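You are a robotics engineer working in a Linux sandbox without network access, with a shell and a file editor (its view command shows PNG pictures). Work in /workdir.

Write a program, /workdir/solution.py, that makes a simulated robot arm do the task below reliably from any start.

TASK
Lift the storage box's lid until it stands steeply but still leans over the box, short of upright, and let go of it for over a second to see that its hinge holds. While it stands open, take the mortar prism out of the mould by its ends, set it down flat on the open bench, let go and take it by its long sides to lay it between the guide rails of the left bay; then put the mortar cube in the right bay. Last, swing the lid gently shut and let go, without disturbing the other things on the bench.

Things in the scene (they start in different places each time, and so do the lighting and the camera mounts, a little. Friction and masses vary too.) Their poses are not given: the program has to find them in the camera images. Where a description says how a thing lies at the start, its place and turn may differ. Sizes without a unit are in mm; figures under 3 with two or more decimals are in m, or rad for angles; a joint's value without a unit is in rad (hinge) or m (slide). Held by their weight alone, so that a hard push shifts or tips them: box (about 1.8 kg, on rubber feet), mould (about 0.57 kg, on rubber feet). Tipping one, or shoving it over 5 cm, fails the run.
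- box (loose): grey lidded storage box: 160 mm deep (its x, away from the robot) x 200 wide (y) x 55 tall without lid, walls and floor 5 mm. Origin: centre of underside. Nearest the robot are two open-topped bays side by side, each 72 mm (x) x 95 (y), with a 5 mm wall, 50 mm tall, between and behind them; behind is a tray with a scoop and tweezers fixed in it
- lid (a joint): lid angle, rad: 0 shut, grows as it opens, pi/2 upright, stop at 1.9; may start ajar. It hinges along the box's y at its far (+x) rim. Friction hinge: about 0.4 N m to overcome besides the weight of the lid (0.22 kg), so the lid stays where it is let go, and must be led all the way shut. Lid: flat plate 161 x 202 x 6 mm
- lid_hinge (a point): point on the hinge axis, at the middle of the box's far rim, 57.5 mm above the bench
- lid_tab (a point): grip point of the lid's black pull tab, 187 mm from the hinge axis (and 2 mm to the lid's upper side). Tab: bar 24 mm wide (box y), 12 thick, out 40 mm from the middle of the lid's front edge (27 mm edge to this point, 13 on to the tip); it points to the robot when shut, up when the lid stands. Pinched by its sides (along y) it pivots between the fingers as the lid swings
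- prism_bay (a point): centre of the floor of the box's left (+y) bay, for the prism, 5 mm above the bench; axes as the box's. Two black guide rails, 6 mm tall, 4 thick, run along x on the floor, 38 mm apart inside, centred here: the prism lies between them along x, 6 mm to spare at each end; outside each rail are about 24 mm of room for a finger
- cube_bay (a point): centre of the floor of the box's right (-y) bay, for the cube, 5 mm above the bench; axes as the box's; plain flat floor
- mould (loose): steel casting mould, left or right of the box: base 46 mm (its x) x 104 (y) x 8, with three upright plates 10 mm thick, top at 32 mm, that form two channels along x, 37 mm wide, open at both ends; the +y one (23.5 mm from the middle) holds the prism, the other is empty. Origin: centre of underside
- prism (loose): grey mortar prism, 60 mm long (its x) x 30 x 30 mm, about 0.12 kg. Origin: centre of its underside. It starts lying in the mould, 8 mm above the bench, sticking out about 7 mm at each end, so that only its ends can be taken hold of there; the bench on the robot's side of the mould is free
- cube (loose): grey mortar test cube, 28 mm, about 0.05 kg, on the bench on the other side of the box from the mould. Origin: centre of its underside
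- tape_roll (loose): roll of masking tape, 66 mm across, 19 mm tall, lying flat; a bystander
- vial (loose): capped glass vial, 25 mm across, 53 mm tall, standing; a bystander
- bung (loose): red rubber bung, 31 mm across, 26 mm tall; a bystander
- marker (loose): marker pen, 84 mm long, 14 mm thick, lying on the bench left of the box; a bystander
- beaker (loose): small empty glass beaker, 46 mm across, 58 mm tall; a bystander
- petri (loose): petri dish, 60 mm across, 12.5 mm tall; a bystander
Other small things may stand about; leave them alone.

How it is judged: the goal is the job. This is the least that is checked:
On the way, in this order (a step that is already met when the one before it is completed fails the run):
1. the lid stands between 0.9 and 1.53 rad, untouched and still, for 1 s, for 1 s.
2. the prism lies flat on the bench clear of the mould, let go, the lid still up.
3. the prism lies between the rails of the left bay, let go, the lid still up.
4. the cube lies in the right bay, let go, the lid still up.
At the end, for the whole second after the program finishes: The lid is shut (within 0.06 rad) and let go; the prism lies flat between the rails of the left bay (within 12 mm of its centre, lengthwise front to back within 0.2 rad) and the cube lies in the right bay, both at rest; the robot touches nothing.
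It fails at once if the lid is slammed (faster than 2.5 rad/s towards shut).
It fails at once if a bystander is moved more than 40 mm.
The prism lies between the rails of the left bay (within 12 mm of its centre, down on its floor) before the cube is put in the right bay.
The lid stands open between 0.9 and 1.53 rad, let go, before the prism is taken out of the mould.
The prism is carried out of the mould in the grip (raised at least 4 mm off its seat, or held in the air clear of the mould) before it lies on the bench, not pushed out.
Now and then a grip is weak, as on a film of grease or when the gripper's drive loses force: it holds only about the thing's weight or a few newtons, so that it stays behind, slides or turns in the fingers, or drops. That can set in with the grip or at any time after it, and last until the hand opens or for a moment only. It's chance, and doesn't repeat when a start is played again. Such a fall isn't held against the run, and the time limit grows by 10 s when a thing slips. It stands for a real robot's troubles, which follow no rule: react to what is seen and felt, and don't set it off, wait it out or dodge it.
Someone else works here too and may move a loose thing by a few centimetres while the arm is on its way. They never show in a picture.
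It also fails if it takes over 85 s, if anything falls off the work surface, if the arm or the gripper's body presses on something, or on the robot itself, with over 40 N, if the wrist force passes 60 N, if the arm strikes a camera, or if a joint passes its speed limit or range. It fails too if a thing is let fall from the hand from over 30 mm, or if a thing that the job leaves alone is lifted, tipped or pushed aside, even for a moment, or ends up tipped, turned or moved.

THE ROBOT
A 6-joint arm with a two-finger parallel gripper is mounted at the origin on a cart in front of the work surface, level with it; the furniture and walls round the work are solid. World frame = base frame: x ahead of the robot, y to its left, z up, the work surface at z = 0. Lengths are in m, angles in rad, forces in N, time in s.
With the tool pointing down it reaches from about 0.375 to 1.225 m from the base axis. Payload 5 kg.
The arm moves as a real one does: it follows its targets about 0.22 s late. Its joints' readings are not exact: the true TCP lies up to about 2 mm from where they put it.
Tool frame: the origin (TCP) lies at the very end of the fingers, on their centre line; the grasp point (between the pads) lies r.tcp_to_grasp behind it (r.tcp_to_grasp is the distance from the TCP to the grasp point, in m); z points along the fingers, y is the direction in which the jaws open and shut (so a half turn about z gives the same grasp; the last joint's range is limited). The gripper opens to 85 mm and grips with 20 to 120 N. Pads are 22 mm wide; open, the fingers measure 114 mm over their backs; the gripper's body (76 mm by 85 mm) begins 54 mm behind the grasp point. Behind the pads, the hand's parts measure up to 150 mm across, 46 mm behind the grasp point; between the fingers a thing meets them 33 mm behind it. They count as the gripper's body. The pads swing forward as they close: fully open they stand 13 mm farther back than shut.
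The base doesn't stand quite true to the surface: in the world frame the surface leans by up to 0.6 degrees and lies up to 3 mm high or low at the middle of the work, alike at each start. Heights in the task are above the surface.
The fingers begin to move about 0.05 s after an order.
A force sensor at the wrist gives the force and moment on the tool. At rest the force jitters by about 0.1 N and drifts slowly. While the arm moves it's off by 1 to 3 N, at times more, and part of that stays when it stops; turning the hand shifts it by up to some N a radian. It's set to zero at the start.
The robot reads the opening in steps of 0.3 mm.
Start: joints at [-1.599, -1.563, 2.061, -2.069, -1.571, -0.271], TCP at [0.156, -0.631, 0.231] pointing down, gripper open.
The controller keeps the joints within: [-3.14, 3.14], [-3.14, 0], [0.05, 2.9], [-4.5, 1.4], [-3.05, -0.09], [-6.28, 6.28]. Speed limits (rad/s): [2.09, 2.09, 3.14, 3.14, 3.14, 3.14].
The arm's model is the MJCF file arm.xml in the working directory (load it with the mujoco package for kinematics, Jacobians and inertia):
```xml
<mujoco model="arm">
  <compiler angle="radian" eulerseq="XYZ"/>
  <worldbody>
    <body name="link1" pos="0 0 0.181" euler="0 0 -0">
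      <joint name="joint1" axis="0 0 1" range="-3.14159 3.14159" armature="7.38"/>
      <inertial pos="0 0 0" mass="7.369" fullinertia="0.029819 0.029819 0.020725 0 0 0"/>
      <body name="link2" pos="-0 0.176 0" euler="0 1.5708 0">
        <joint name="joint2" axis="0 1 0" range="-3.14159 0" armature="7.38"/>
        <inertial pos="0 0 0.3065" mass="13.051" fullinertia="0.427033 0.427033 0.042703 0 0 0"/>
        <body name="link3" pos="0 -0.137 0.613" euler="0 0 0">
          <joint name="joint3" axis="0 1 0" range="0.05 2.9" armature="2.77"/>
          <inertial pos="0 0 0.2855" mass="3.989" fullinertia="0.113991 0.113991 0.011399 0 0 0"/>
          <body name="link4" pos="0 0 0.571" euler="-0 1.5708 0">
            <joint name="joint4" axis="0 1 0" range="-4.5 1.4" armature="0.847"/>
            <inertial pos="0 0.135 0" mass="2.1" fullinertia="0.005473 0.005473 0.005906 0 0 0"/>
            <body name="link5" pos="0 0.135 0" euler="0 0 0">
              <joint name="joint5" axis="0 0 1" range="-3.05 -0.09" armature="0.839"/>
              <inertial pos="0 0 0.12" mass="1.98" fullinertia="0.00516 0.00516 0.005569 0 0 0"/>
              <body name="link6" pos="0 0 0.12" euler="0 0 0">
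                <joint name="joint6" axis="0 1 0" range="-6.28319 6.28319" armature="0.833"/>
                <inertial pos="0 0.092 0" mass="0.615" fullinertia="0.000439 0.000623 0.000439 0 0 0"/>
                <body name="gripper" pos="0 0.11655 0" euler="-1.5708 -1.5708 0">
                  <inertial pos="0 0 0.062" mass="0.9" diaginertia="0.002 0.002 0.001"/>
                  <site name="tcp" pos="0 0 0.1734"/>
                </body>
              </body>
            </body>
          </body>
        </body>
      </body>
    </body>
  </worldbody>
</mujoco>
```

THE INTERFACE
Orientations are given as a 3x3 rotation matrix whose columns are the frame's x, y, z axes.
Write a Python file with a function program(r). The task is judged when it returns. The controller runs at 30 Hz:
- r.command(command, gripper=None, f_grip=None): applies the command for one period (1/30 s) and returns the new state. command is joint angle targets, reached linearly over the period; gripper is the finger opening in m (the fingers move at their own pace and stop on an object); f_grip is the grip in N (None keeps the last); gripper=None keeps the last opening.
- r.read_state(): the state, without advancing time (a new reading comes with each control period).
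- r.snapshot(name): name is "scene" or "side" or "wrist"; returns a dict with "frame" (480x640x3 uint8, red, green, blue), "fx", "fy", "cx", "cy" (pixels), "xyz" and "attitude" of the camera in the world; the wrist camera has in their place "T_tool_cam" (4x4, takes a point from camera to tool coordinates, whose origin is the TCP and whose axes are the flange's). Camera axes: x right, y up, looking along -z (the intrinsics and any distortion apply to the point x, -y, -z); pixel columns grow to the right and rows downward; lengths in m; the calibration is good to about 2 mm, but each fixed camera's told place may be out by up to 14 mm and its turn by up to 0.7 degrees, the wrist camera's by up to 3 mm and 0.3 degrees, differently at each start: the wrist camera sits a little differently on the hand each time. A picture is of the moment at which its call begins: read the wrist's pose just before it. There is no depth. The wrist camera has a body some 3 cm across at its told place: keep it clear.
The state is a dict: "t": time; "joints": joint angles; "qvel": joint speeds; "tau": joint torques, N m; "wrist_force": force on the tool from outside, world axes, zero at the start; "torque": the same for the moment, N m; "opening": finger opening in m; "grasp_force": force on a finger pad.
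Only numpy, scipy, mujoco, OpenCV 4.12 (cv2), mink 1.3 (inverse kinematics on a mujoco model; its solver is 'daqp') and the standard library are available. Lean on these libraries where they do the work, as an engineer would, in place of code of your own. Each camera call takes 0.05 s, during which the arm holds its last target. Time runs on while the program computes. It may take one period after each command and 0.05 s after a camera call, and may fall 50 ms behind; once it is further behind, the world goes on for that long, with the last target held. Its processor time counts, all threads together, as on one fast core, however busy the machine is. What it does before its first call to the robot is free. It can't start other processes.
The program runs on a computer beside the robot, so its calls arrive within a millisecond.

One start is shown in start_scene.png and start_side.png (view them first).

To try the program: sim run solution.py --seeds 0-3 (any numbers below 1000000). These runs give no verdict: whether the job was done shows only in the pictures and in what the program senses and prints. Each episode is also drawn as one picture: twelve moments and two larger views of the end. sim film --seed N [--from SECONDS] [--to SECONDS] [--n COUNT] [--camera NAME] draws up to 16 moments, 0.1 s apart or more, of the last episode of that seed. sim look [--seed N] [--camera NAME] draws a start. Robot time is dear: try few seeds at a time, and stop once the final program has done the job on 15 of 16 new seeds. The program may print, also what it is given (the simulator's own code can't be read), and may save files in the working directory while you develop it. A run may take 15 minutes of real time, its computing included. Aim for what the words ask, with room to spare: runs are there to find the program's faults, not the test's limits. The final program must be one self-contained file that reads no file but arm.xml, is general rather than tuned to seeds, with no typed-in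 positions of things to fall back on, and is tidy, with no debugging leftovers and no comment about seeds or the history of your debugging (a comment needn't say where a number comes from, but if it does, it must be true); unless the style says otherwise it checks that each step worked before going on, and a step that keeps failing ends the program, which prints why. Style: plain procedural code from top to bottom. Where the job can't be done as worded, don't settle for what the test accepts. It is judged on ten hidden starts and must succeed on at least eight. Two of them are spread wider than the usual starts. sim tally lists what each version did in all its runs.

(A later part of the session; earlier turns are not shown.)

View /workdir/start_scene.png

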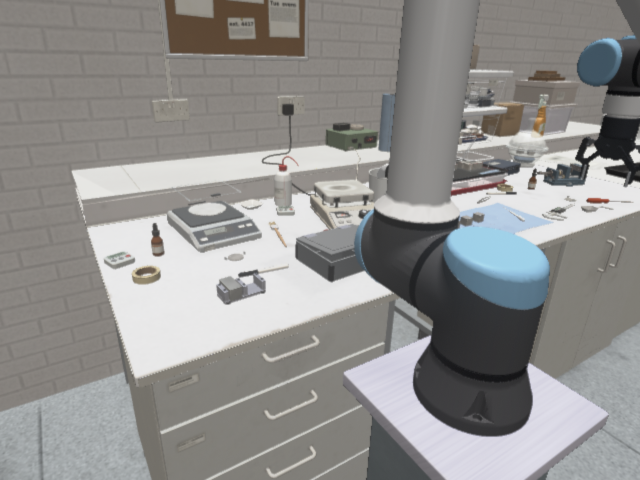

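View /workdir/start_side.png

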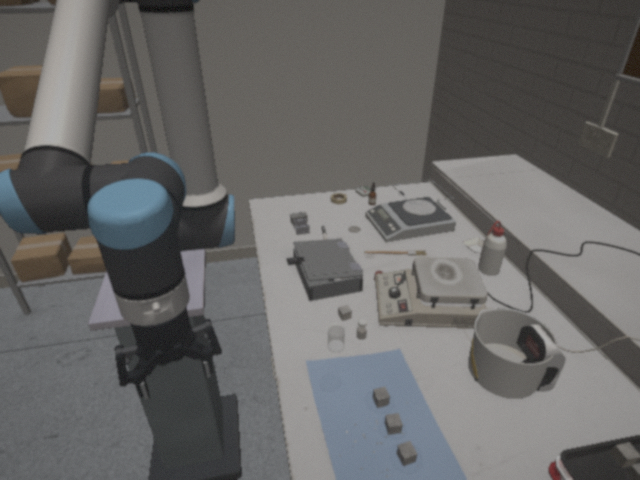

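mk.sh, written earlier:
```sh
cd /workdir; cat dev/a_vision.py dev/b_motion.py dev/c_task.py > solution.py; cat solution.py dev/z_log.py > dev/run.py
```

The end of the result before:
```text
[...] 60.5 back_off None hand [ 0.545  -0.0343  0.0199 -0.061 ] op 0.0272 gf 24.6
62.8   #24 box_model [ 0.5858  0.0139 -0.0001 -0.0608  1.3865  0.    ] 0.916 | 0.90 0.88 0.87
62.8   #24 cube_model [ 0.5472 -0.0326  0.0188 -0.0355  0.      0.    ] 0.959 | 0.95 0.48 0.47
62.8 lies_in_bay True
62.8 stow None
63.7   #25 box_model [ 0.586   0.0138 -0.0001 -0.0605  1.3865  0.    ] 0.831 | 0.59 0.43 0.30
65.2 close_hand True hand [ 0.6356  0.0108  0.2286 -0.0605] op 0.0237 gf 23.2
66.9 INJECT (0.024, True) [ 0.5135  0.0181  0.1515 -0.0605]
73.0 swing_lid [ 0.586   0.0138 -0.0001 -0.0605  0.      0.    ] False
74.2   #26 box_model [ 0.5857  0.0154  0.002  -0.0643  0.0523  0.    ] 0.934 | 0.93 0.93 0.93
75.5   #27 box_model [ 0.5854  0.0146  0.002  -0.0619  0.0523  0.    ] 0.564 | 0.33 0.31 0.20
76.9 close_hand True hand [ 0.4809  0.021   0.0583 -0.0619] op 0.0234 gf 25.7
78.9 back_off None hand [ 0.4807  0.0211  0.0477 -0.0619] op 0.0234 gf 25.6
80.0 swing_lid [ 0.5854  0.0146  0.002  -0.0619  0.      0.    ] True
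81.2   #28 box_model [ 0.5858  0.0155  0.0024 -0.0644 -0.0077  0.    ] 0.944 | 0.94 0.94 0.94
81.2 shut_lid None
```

```bash
cd /workdir; i=0; for a in "d9fb 1 12 13" "a1aa 14 15 17" "f154 13 14 21" "bb57 15 16 23"; do python dev/show.py $a; mv data/m.png data/t$i.png; i=$((i+1)); done; python -c "
import cv2,numpy as np
cv2.imwrite('data/m.png',np.vstack([cv2.imread(f'data/t{i}.png') for i in range(4)]))"
```

View /workdir/data/m.png

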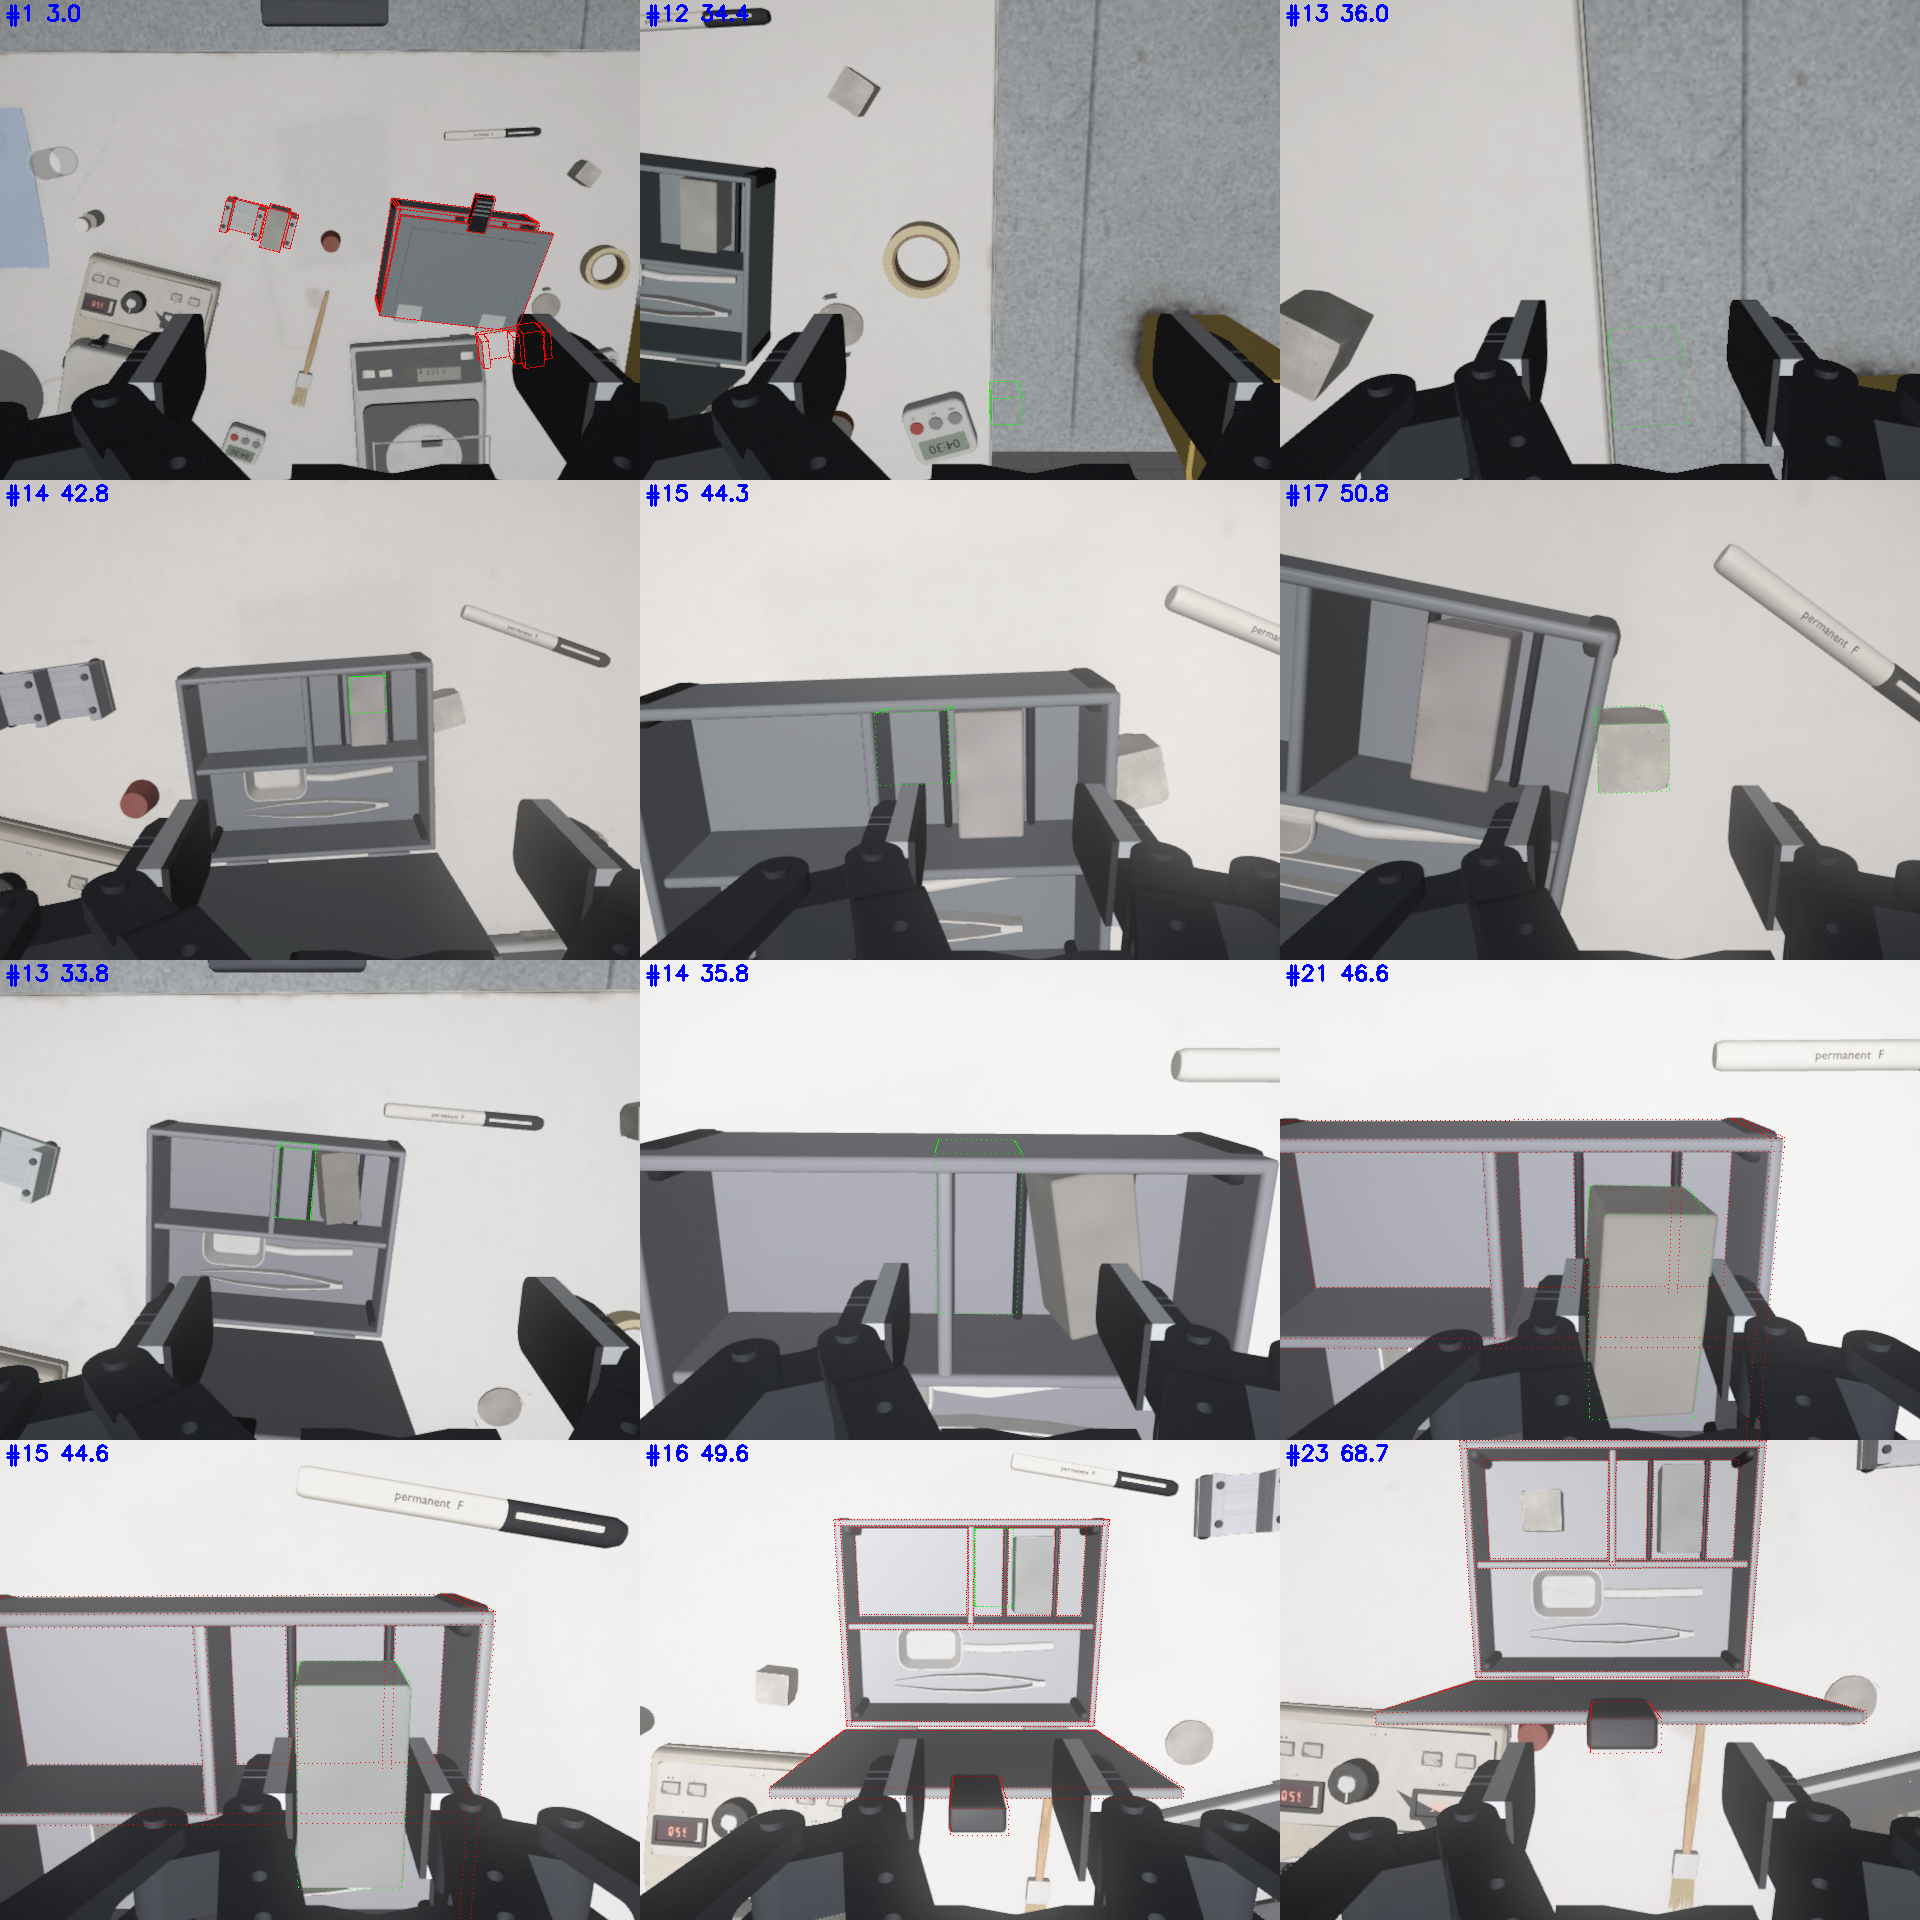

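```bash
cd /workdir; python - <<'E'
import sys;sys.path.insert(0,'dev');from ed import rep
rep('a','''        facing = unhidden(view, points, blocks + list(hiding))
        keep = facing & (view''','''        facing = unhidden(view, points, blocks)
        keep = facing & unhidden(view, points, hiding) & (view''')
rep('a','0.5 * facing.sum()','0.55 * facing.sum()')
rep('a','''def mask_out(view, blocks):
    for T, half in blocks:
        outline = project(view, out_of(T, CORNERS * (half + 0.0012)))
        cv2.fillConvexPoly(view.free, cv2.convexHull(outline.round().astype(np.int32)), 0)
''','''def paint(view, image, points, value):
    """Fill the convex outline of some points, as the view sees them."""
    cv2.fillConvexPoly(image, cv2.convexHull(project(view, points).round().astype(np.int32)), value)


def mask_out(view, blocks):
    for T, half in blocks:
        paint(view, view.free, out_of(T, CORNERS * (half + 0.0012)), 0)
''')
rep('a',' eye=camera[:3, 3], tool=tool,',' eye=camera[:3, 3],')
s=open('dev/b_motion.py').read()
rep('b',s[s.index('def bench_room'):s.index('# ------')],'''def bare_bench(view, ignored=()):
    """A plan of the bench's free surface in cells of PLAN_CELL, and the place of its first cell."""
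    find_edges(view)
    slope = np.hypot(cv2.Sobel(view.log, cv2.CV_32F, 1, 0), cv2.Sobel(view.log, cv2.CV_32F, 0, 1)).mean(axis=2) / 8
    busy = cv2.dilate(((view.edges > 0) & (slope > 1.5 * EDGE_STEP)).astype(np.uint8), np.ones((3, 3), np.uint8))
    for T, half in ignored:
        paint(view, busy, out_of(T, CORNERS * (half + 0.004)), 0)
    _, labels, stats, _ = cv2.connectedComponentsWithStats(busy)
    busy[stats[labels, cv2.CC_STAT_AREA] < 60] = 0      # specks and stains
    _, labels = cv2.connectedComponents(view.free * (1 - busy), connectivity=4)
    smooth_area = np.bincount(labels[(labels > 0) & (cv2.blur(slope, (9, 9)) < 0.5 * EDGE_STEP)], minlength=1)
    corner = view.eye[:2] - 300 * PLAN_CELL
    to_pixels = view.P @ np.array([[PLAN_CELL, 0, corner[0]], [0, PLAN_CELL, corner[1]], [0, 0, 0], [0, 0, 1]])
    return cv2.warpPerspective((labels == smooth_area.argmax()).astype(np.uint8), to_pixels, (600, 600),
                               flags=cv2.INTER_NEAREST | cv2.WARP_INVERSE_MAP), corner


def bench_extent(view):
    """A grid of points that covers the bench as far as the view shows it."""
    plan, corner = bare_bench(view)
    cv2.fillConvexPoly(plan, cv2.convexHull(cv2.findNonZero(plan)), 1)
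    places = corner + 5 * PLAN_CELL * np.argwhere(plan[::5, ::5].T)
    return np.c_[places, np.zeros(len(places))]


def bench_room(view, ignored):
    """A function giving, for points on the bench, the distance to anything seen standing there."""
    plan, corner = bare_bench(view, ignored)
    distance = cv2.distanceTransform(plan, cv2.DIST_L2, 5) * PLAN_CELL

    def room(points):
        index = np.clip(np.round((points[..., :2] - corner) / PLAN_CELL).astype(int), 0, len(plan) - 1)
        return distance[index[..., 1], index[..., 0]]

    return room


def unexplained(view, bench, known):
    """A copy of the view without what lies beyond the bench, and without the known blocks' edges."""
    free = np.zeros_like(view.free)
    near = bench[np.abs(bench - view.eye)[:, :2].max(axis=1) < 1.2 * view.eye[2]]
    paint(view, free, np.vstack([near, near + [0, 0, 0.015]]), 1)
    points = edge_points(known, 0.001)[0]
    lines = np.ones_like(free)
    lines.put(pixel_index(view, *project(view, points[unhidden(view, points, known)]).T), 0)
    width = 1 + 2 * round(0.5 + 0.7 / view.eye[2])
    free *= view.free * cv2.erode(lines, np.ones((width, width), np.uint8))
    return SimpleNamespace(**{**vars(view), "free": free, "edges": None})


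''')
rep('a','DIRECTIONS = 8\n','DIRECTIONS = 8\nPLAN_CELL = 0.002\n')
s=open('dev/c_task.py').read()
rep('c',s[s.index('    fits = [find_mould(view, box, beside'):s.index('def view_box')],'''    scene = SimpleNamespace(box=box, mould=None, bench=bench_extent(view), overview=view, stowed=[], tints={})
    sides = [beside(scene, side) for side in (1, -1)]
    fits = [find_mould(view, scene, middle, 0.23, 0.9, 0.004) for middle in sides]
    if abs(fits[0][1] - fits[1][1]) < 0.12:      # no clear winner: take a closer look at each side
        fits = [find_mould(view_from_above(bot, box, middle), scene, middle, 0.2, 1.5, 0.004) for middle in sides]
    scene.mould, quality = max(fits, key=lambda fit: fit[1])
    if quality < GOOD_MOULD:
        raise RuntimeError("the mould is not to be seen")
    return scene


def beside(scene, side):
    """The middle of the stretch of bench to search on the left (1) or right (-1) of the box."""
    x, y, _ = (scene.bench - scene.box[:3]).T
    stretch = scene.bench[(np.abs(x + 0.06) < 0.2) & (np.abs(side * y - 0.29) < 0.19)]
    return np.r_[stretch.mean(axis=0)[:2], scene.box[2], 0, 0, 0]


def fixtures(scene):
    return box_model(scene.box) + mould_model(scene.mould) + scene.stowed


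def find_mould(view, scene, guess, reach, turn, step):
    """The best match for the mould with the prism in it, and its quality."""
    box = box_model(scene.box)[:6]
    guesses = varied(guess, np.arange(-turn, turn + 0.01, 25 * step))
    return locate(unexplained(view, scene.bench, box), filled_mould_model, guesses, (reach, reach), step,
                  [0.02, 0.02, 0.002, 0.2, 0, 0], box, count=6)[0]


''')
s=open('dev/c_task.py').read()
rep('c',s[s.index('def view_from_above'):s.index('# ---------------------------------------------------------------- the lid')],'''def view_from_above(bot, box, place, yaw=0.0):
    bot.opening = FULL_OPENING
    spot = out_of(frame(np.r_[place[:2], VIEW_HEIGHT], yaw), [-0.04, 0, 0])
    travel(bot, box, within_reach(np.r_[spot, yaw]), VIEW_HEIGHT)
    return look(bot)


def mortar_tint(view, brick, pose, others):
    """The hue of a brick's top at that pose; None unless it is plain and grey, on a ground that is grey too."""
    (T, half), = brick.model(pose)
    grid = np.array(list(product(np.linspace(-1, 1, 12), np.linspace(-1, 1, 12), [1])))
    shades = []
    for spread in (0.72, 2.2):
        points = out_of(T, grid * half * [spread, spread, 1])
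        index = pixel_index(view, *project(view, points[unhidden(view, points, others)]).T)
        shades.append(view.log.reshape(-1, 3)[index[view.free.take(index) > 0]])
    top, around = shades
    if min(len(top), len(around)) < 30 or top.mean(axis=1).std() > 0.12:
        return None
    tint = top.mean(axis=0) - top.mean()
    return tint if np.ptp(tint) < 0.3 and np.ptp(np.median(around, axis=0) - tint) < 0.25 else None


def match_brick(view, scene, brick, guesses, reach, step, slack, count, least_quality):
    """The pose near the guesses that best fits a brick's edges and its colour; None if none does."""
    others = fixtures(scene)
    rest = unexplained(view, scene.bench, others)
    best, best_quality = None, least_quality
    # What hides a brick at the middle of a wide search need not hide it elsewhere.
    for proposal in propose(rest, brick.model, guesses, (reach, reach), step, count, others if reach < 0.05 else []):
        pose, quality = refine(rest, brick.model, proposal, slack, others)
        tint = mortar_tint(view, brick, pose, others)
        if tint is not None:
            quality -= 3 * max(0.0, np.ptp(tint - scene.tints.get(brick.name, tint)) - 0.025)
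            if quality > best_quality:
                best, best_quality = pose, quality
    return best


def find_brick(view, scene, brick, place, reach, fallen=False):
    """Search round a place for the prism or the cube; a fallen one may lie tilted or on top of something."""
    guess = np.r_[place[:2], scene.box[2] + brick.size[2] / 2, 0, 0, 0]
    turns = np.arange(-brick.symmetry / 2, brick.symmetry / 2, 0.12)
    if fallen:
        return match_brick(view, scene, brick, varied(guess, turns, rises=(0.003, 0.03, 0.055)), reach, 0.0025,
                           [0.02, 0.02, 0.01, 0.2, 0.3, 0.3], 16, GOOD_BRICK)
    return match_brick(view, scene, brick, varied(guess, turns), reach, 0.0025,
                       [0.02, 0.02, 0.002, 0.2, 0, 0], 12, GOOD_BRICK + 0.15)


def recheck_brick(view, scene, brick, pose, reach):
    """A brick's pose near where it should be; None if it is not there."""
    tilt = 0.2 if pose[4:].any() else 0.0
    return match_brick(view, scene, brick, varied(pose, np.arange(-0.4, 0.41, 0.08)), reach, 0.0015,
                       [0.02, 0.02, 0.001 + tilt / 20, 0.2, tilt, tilt], 4, GOOD_BRICK)


''')
rep('c','0.45, 0.42, 0.55','0.45, 0.42, 0.52')
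rep('c','''def fixtures(scene):
    return box_model(scene.box) + mould_model(scene.mould)


''','')
rep('c','find_mould(view, scene.box, scene.mould, 0.05, 0.4','find_mould(view, scene, scene.mould, 0.05, 0.4')
rep('c','find_mould(view, scene.box, scene.mould, 0.05, 0.375','find_mould(view, scene, scene.mould, 0.05, 0.375')
rep('c','recheck_brick(view, brick, pose, fixtures(scene), ','recheck_brick(view, scene, brick, pose, ')
rep('c','recheck_brick(look(bot), PRISM, laid, fixtures(scene), 0.03)','recheck_brick(look(bot), scene, PRISM, laid, 0.03)')
rep('c','recheck_brick(view, brick, np.r_[centre, scene.box[3], 0, 0], fixtures(scene), 0.03)','recheck_brick(view, scene, brick, np.r_[centre, scene.box[3], 0, 0], 0.015)')
rep('c','find_brick(view, brick, place, 0.15, fixtures(scene), (0.003, 0.03, 0.055))','find_brick(view, scene, brick, place, 0.15, fallen=True)')
rep('c','''    for offset in ([0, 0, 0], [0.07, 0.06, 0], [0.07, -0.06, 0]):
        view = view_from_above(bot, scene.box, place + offset)''','''    for offset, yaw in (([0, 0, 0], bot.hand[3]), ([0.07, 0.08, 0], 0.0), ([0.07, -0.08, 0], 0.0)):
        view = view_from_above(bot, scene.box, place + offset, yaw)''')
rep('c','''        grip = np.r_[pose[:2], grip[2], grip[3] + pose[3] - expected[3]]
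''','''        scene.tints.setdefault(brick.name, mortar_tint(view, brick, pose, fixtures(scene)))
        grip += (pose - expected)[:4] * [1, 1, pose[4:].any(), 1]
''')
rep('c','''            return into(level_frame(grip), np.r_[pose[:2], expected[2]])''','''            return into(level_frame(grip), pose[:3])''')
rep('c','''        if lies_in_bay(scene.box, brick, pose):
''','''        if lies_in_bay(scene.box, brick, pose):
            scene.stowed += brick.model(pose)
''')
s=open('dev/c_task.py').read()
rep('c',s[s.index('    middle = beside(scene.box'):s.index('        if cube is not None')],'''    middle = beside(scene, -np.sign(scene.mould[1] - scene.box[1]))[:2]
    places = [middle + offset for offset in ([0, 0], [0.1, 0], [-0.08, 0])]
    glimpse = find_brick(scene.overview, scene, CUBE, middle, 0.22)
    for place in places if glimpse is None else [glimpse] + places:
        view = view_from_above(bot, scene.box, place)
        cube = find_brick(view, scene, CUBE, place, 0.18)
''')
s=open('dev/c_task.py').read()
rep('c',s[s.index('    for spare, rise in'):s.index('def gap_to')],'''    for spare, rise, slide in ((0.025, 0, 0), (0.016, 0, 0), (0.008, 0, 0),
                               (0.008, 0.006, 0), (0.012, 0.004, 0.005), (0.012, 0.004, -0.005)):
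        points = np.vstack([hand_points(width + spare), finger_points(width + spare / 2), finger_points(width)])
        low = finger_points(width + spare)
        for yaw in yaws[np.abs(yaws) < YAW_RANGE]:
            hand = np.r_[out_of(frame(np.r_[pose[:2], height], yaw), [slide, 0, rise]), yaw]
            space = min(0.02, clearance([hand + [0, 0, dz, 0] for dz in (0, 0.03, 0.06)], points, obstacles))
            # The higher up the fingers, the fewer things on the bench are tall enough to matter.
            seen_space = min(space, (0.7 * room(out_of(tool_frame(hand), low)) - 0.2 * low[:, 2]).min()) if room else space
            merit = min(seen_space, spare / 2) + 0.5 * seen_space + 3 * min(space, 0.005) - 0.3 * rise - 0.4 * abs(slide)
            options.append((merit - 0.002 * abs(yaw - liked_yaw), hand, width + spare, space))
    return max(options, key=lambda option: option[0])[1:]


''')
rep('b','''def hand_points(''','''def finger_points(opening):
    return edge_points(finger_model(np.eye(4), opening), 0.008)[0]


def hand_points(''')
rep('b','edge_points(finger_model(T, opening), 0.008)[0], edge','finger_points(opening), edge')
rep('c','''    options = []
    for turn in np.arange(-4, 5)''','''    way = np.min([room(spots + share * (start - spots)) for share in (0.3, 0.6)], axis=0) - 0.035
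    options = []
    for turn in np.arange(-4, 5)''')
rep('c','gap_to(bases, points)).min(axis=1)','gap_to(bases, points)).min(axis=1).clip(max=way)')
rep('c','''    near = seated_prism(scene.mould)[:2] - [0.10, 0]''','''    start = seated_prism(scene.mould)[:3]
    near = start[:2] - [0.10, 0]''')
rep('z',"""        elif n=='refine':
""","""        elif n=='refine':
            Q.append(o[1])
""")
rep('z','B=[None]','B=[None];Q=[]')
rep('z',"""        o=f(*a,**k)
""","""        if n=='match_brick':Q.clear()
        o=f(*a,**k)
        if n=='match_brick':
            L['txt'].append('%.1f   #%d %s %s %s'%(B[0].state['t'],len(L['shots'])-1,a[2].name,fmt(o),np.sort(Q)[::-1][:4].round(2)))
            if o is not None:L['fits'].append((len(L['shots'])-1,a[2].model(o)))
            return o
""")
rep('z','find_again find_brick','find_again match_brick')
E
sh dev/mk.sh; cat > dev/t10.py <<'E'
import sys,pickle,glob,re,time;sys.path.insert(0,'.')
from solution import *
import solution as S
np.set_printoptions(precision=3,suppress=True,linewidth=200)
Q=[];rf=S.refine
def r2(*a,**k):
    o=rf(*a,**k);Q.append(o[1]);return o
S.refine=r2
def run(tag,f,*a,**k):
    Q.clear();t=time.time();o=f(*a,**k);print('  ',tag,o,np.sort(Q)[::-1][:4].round(2),round(time.time()-t,2));return o
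arr=lambda t:np.array(re.search(r'\[(.*?)\]',t)[1].split(),float)
for f in sorted(glob.glob('data/r_*.pkl')):
    L=pickle.load(open(f,'rb'));V=lambda i:make_view(*L['shots'][i][0]);T=L['txt']
    sc=SimpleNamespace(box=arr(T[1]),bench=bench_extent(V(1)),stowed=[],tints={})
    print(f,sc.bench.min(0),sc.bench.max(0),[(p[:2],round(float(q),2)) for p,q in(find_mould(V(1),sc,beside(sc,s),.23,.9,.004) for s in(1,-1))])
    k=[i for i,t in enumerate(T) if 'open_lid' in t][0];sc.box=arr(T[k]);sc.mould=arr(T[k+1])
    run('glimpse',find_brick,V(1),sc,CUBE,beside(sc,-np.sign(sc.mould[1]-sc.box[1])),.22)
    for j,t in enumerate(T):
        if 'stow None' in t and o is not None and not sc.stowed: sc.stowed=prism_model(o)
        m=re.search(r'#(\d+) (prism|cube)_model',t)
        if not m or ('d9fb' in f and int(m[1])>13):continue
        b=PRISM if m[2]=='prism' else CUBE;v=V(int(m[1]));p=arr(t)
        if 'find_brick' in T[j+1]: o=run(m[0]+' find',find_brick,v,sc,b,v.eye+[.107,0,0],.16,fallen='find_again' in T[j+2])
        else:
            if 'lies_in' in T[j+1]:p=np.r_[out_of(level_frame(sc.box),b.bay+[0,0,b.size[2]/2]),sc.box[3],0,0]
            o=run(m[0]+' re',recheck_brick,v,sc,b,p,.03)
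            if o is not None:sc.tints.setdefault(b.name,mortar_tint(v,b,o,fixtures(sc)));d=np.ptp(mortar_tint(v,b,o,fixtures(sc))-sc.tints[b.name]);d>.02 and print('      tint',d)
E
OMP_NUM_THREADS=1 python dev/t10.py
```

```text
data/r_8902.pkl [ 0.332 -0.51   0.   ] [0.912 0.48  0.   ] [(array([0.466, 0.392]), 0.62), (array([ 0.678, -0.217]), 0.36)]
   glimpse [ 0.534 -0.325  0.014  0.583  0.     0.   ] [0.89 0.88 0.87 0.57] 0.38
   #9 prism_model re [ 0.473  0.415  0.022 -0.309  0.     0.   ] [1.   0.47 0.39 0.28] 0.1
   #10 prism_model find [ 0.414  0.417  0.014  0.373 -0.025 -0.007] [0.89 0.88 0.82 0.7 ] 0.92
   #11 prism_model re [0.413 0.416 0.014 0.404 0.    0.   ] [0.99 0.2  0.2  0.12] 0.11
   #13 prism_model re [0.379 0.415 0.013 0.403 0.    0.   ] [0.99 0.49 0.18 0.17] 0.11
   #14 prism_model re [0.379 0.415 0.013 0.403 0.    0.   ] [0.99 0.46 0.41 0.17] 0.11
   #16 prism_model re [0.499 0.146 0.02  0.07  0.    0.   ] [0.98 0.71 0.65 0.29] 0.11
   #17 cube_model find [ 0.532 -0.328  0.013  0.591  0.     0.   ] [0.97 0.96 0.96 0.56] 0.27
   #18 cube_model re [ 0.531 -0.33   0.011  0.597  0.     0.   ] [0.99 0.41 0.36 0.28] 0.1
   #19 cube_model find [ 0.525 -0.095  0.009  0.092 -0.035 -0.019] [0.88 0.87 0.69 0.62] 0.49
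   #20 cube_model re [ 0.522 -0.095  0.012  0.107  0.     0.   ] [0.96 0.51 0.38 0.17] 0.1
   #22 cube_model re [0.505 0.047 0.019 0.088 0.    0.   ] [0.97 0.97 0.83 0.28] 0.1
data/r_a1aa.pkl [ 0.332 -0.512  0.   ] [0.912 0.478 0.   ] [(array([0.485, 0.182]), 0.34), (array([ 0.501, -0.241]), 0.72)]
   glimpse [0.479 0.395 0.013 0.106 0.    0.   ] [0.88 0.87 0.53 0.53] 0.41
   #7 prism_model re [ 0.497 -0.219  0.022  0.148  0.     0.   ] [1.   0.31 0.29 0.25] 0.1
   #8 prism_model find [ 0.41  -0.215  0.017  0.471 -0.025 -0.022] [0.86 0.82 0.55 0.51] 1.04
   #9 prism_model re [ 0.41  -0.215  0.014  0.48   0.     0.   ] [0.97 0.46 0.22 0.15] 0.1
   #11 prism_model re [0.511 0.032 0.019 0.071 0.    0.   ] [1.   0.53 0.32 0.26] 0.1
   #12 cube_model find [0.479 0.396 0.013 0.1   0.    0.   ] [0.92 0.88 0.41 0.39] 0.27
   #13 cube_model re [0.479 0.396 0.012 0.11  0.    0.   ] [0.91 0.79 0.51 0.31] 0.1
   #14 cube_model find [ 0.514  0.099  0.014  0.266 -0.034 -0.067] [0.81 0.81 0.64 0.56] 0.51
   #15 cube_model re None [0.04 0.   0.   0.  ] 0.09
   #16 cube_model find [ 0.514  0.1    0.012  0.295 -0.03  -0.05 ] [0.95 0.87 0.6  0.59] 0.49
   #17 cube_model re [0.513 0.1   0.013 0.304 0.    0.   ] [0.88 0.54 0.35 0.27] 0.1
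   #18 cube_model find [ 0.513  0.104  0.015  0.183 -0.036 -0.02 ] [0.83 0.79 0.75 0.74] 0.48
   #19 cube_model re [ 0.514  0.103  0.01   0.169 -0.014 -0.007] [0.97 0.56 0.44 0.44] 0.1
   #20 cube_model find [ 0.513  0.104  0.018  0.183 -0.037  0.027] [0.86 0.82 0.74 0.69] 0.51
data/r_b631.pkl [ 0.325 -0.51   0.   ] [0.915 0.48  0.   ] [(array([0.512, 0.318]), 0.53), (array([ 0.666, -0.215]), 0.41)]
   glimpse [ 0.383 -0.3    0.014 -0.502  0.     0.   ] [0.85 0.56 0.52 0.51] 0.42
   #11 prism_model re [0.511 0.343 0.023 0.074 0.    0.   ] [1.   0.49 0.39 0.24] 0.1
   #13 prism_model re [0.403 0.361 0.014 0.074 0.    0.   ] [1.   0.51 0.5  0.15] 0.1
   #14 prism_model re [0.402 0.36  0.014 0.075 0.    0.   ] [1.   0.36 0.24 0.22] 0.1
   #16 prism_model re [ 0.55   0.067  0.02  -0.053  0.     0.   ] [0.99 0.65 0.53 0.31] 0.1
   #17 cube_model find None [0.78 0.56 0.51 0.47] 0.25
   #18 cube_model find None [0.32 0.31 0.26 0.23] 0.28
   #19 cube_model find [ 0.383 -0.304  0.013 -0.556  0.     0.   ] [0.97 0.66 0.63 0.58] 0.26
   #20 cube_model re [ 0.381 -0.304  0.012 -0.557  0.     0.   ] [0.72 0.37 0.37 0.23] 0.1
   #21 cube_model find [ 0.383 -0.304  0.009 -0.543 -0.038  0.019] [0.9  0.87 0.66 0.63] 0.49
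   #22 cube_model re [ 0.381 -0.304  0.013 -0.572  0.     0.   ] [0.73 0.38 0.35 0.33] 0.1
   #24 cube_model re [ 0.547 -0.033  0.019 -0.035  0.     0.   ] [0.95 0.95 0.51 0.34] 0.1
data/r_bb57.pkl [ 0.334 -0.508  0.   ] [0.914 0.472 0.   ] [(array([0.496, 0.191]), 0.72), (array([ 0.683, -0.231]), 0.45)]
   glimpse [ 0.574 -0.231  0.013 -0.358  0.     0.   ] [0.88 0.53 0.52 0.49] 0.38
   #7 prism_model re [ 0.497  0.218  0.022 -0.113  0.     0.   ] [0.99 0.42 0.37 0.31] 0.1
   #8 prism_model find [ 0.499  0.218  0.02  -0.095 -0.008  0.062] [1.   0.89 0.64 0.54] 0.98
   #9 prism_model re [ 0.496  0.218  0.023 -0.117  0.     0.   ] [1.   0.5  0.48 0.28] 0.1
   #10 prism_model find [ 0.42   0.212  0.014 -0.743 -0.02   0.027] [0.92 0.92 0.71 0.69] 0.92
   #11 prism_model re [ 0.418  0.212  0.014 -0.744  0.     0.   ] [0.99 0.42 0.4  0.16] 0.1
   #13 prism_model re [ 0.397  0.217  0.014 -0.744  0.     0.   ] [0.99 0.3  0.15 0.14] 0.1
   #14 prism_model re [ 0.397  0.217  0.014 -0.745  0.     0.   ] [0.99 0.22 0.15 0.14] 0.1
   #16 prism_model re [ 0.516 -0.001  0.02  -0.168  0.     0.   ] [0.85 0.69 0.54 0.29] 0.1
   #17 cube_model find [ 0.57  -0.233  0.013 -0.326  0.     0.   ] [0.85 0.61 0.55 0.55] 0.25
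   #18 cube_model re [ 0.569 -0.232  0.011 -0.302  0.     0.   ] [0.99 0.51 0.31 0.26] 0.1
   #19 cube_model find [ 0.568 -0.244  0.009 -0.982 -0.03   0.034] [0.91 0.9  0.67 0.66] 0.48
   #20 cube_model re [ 0.564 -0.243  0.012 -0.996  0.     0.   ] [0.89 0.45 0.31 0.18] 0.1
   #22 cube_model re [ 0.499 -0.099  0.019 -0.167  0.     0.   ] [0.91 0.91 0.46 0.35] 0.1
data/r_d9fb.pkl [ 0.334 -0.511  0.   ] [0.914 0.479 0.   ] [(array([0.784, 0.194]), 0.31), (array([ 0.56 , -0.099]), 0.63)]
   glimpse [ 0.489  0.364  0.015 -0.57   0.     0.   ] [0.86 0.84 0.54 0.48] 0.35
   #7 prism_model re [ 0.564 -0.076  0.023 -0.266  0.     0.   ] [0.91 0.37 0.3  0.26] 0.1
   #8 prism_model find [ 0.481 -0.087  0.013 -0.295 -0.031 -0.022] [0.96 0.89 0.67 0.51] 0.86
   #9 prism_model re [ 0.479 -0.086  0.015 -0.3    0.     0.   ] [0.98 0.52 0.31 0.25] 0.09
   #11 prism_model re [ 0.586  0.237  0.021 -0.123  0.     0.   ] [0.98 0.68 0.33 0.24] 0.09
   #12 cube_model find [ 0.488  0.367  0.014 -0.577  0.     0.   ] [0.97 0.97 0.96 0.8 ] 0.23
   #13 cube_model re None [0. 0. 0. 0.] 0.08
data/r_f154.pkl [ 0.323 -0.513  0.   ] [0.913 0.477 0.   ] [(array([0.446, 0.2  ]), 0.3), (array([ 0.451, -0.199]), 0.66)]
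   glimpse [0.422 0.355 0.013 0.166 0.    0.   ] [0.82 0.81 0.79 0.69] 0.34
   #9 prism_model re [ 0.459 -0.179  0.021 -0.342  0.     0.   ] [0.98 0.3  0.3  0.26] 0.09
   #11 prism_model re [ 0.387 -0.112  0.012  2.011  0.     0.   ] [0.99 0.5  0.2  0.09] 0.1
   #12 prism_model re [ 0.387 -0.111  0.012  2.009  0.     0.   ] [0.99 0.24 0.22 0.15] 0.1
   #13 prism_model find [ 0.424  0.161  0.042  1.431 -0.218  0.014] [0.69 0.68 0.64 0.63] 0.9
   #14 prism_model re None [0.35 0.33 0.33 0.25] 0.09
   #15 prism_model find [ 0.423  0.159  0.042  1.473 -0.135 -0.011] [0.7  0.68 0.65 0.62] 0.91
   #16 prism_model re None [0.05 0.01 0.   0.  ] 0.1
   #17 prism_model re None [0.33 0.21 0.2  0.08] 0.1
   #18 prism_model find [0.476 0.104 0.012 0.085 0.071 0.158] [0.66 0.65 0.62 0.62] 0.9
   #19 prism_model re None [0.4  0.22 0.21 0.13] 0.1
   #20 prism_model re [0.476 0.099 0.019 0.077 0.    0.   ] [0.63 0.51 0.48 0.47] 0.1
   #22 prism_model re [ 0.478  0.094  0.019 -0.158  0.     0.   ] [0.9  0.44 0.36 0.3 ] 0.1
   #23 cube_model find [0.422 0.355 0.013 0.106 0.    0.   ] [0.92 0.92 0.43 0.4 ] 0.25
   #24 cube_model re [0.422 0.353 0.012 0.156 0.    0.   ] [0.93 0.56 0.39 0.35] 0.1
   #26 cube_model re [ 0.469 -0.003  0.018 -0.052  0.     0.   ] [0.91 0.83 0.28 0.24] 0.1
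```

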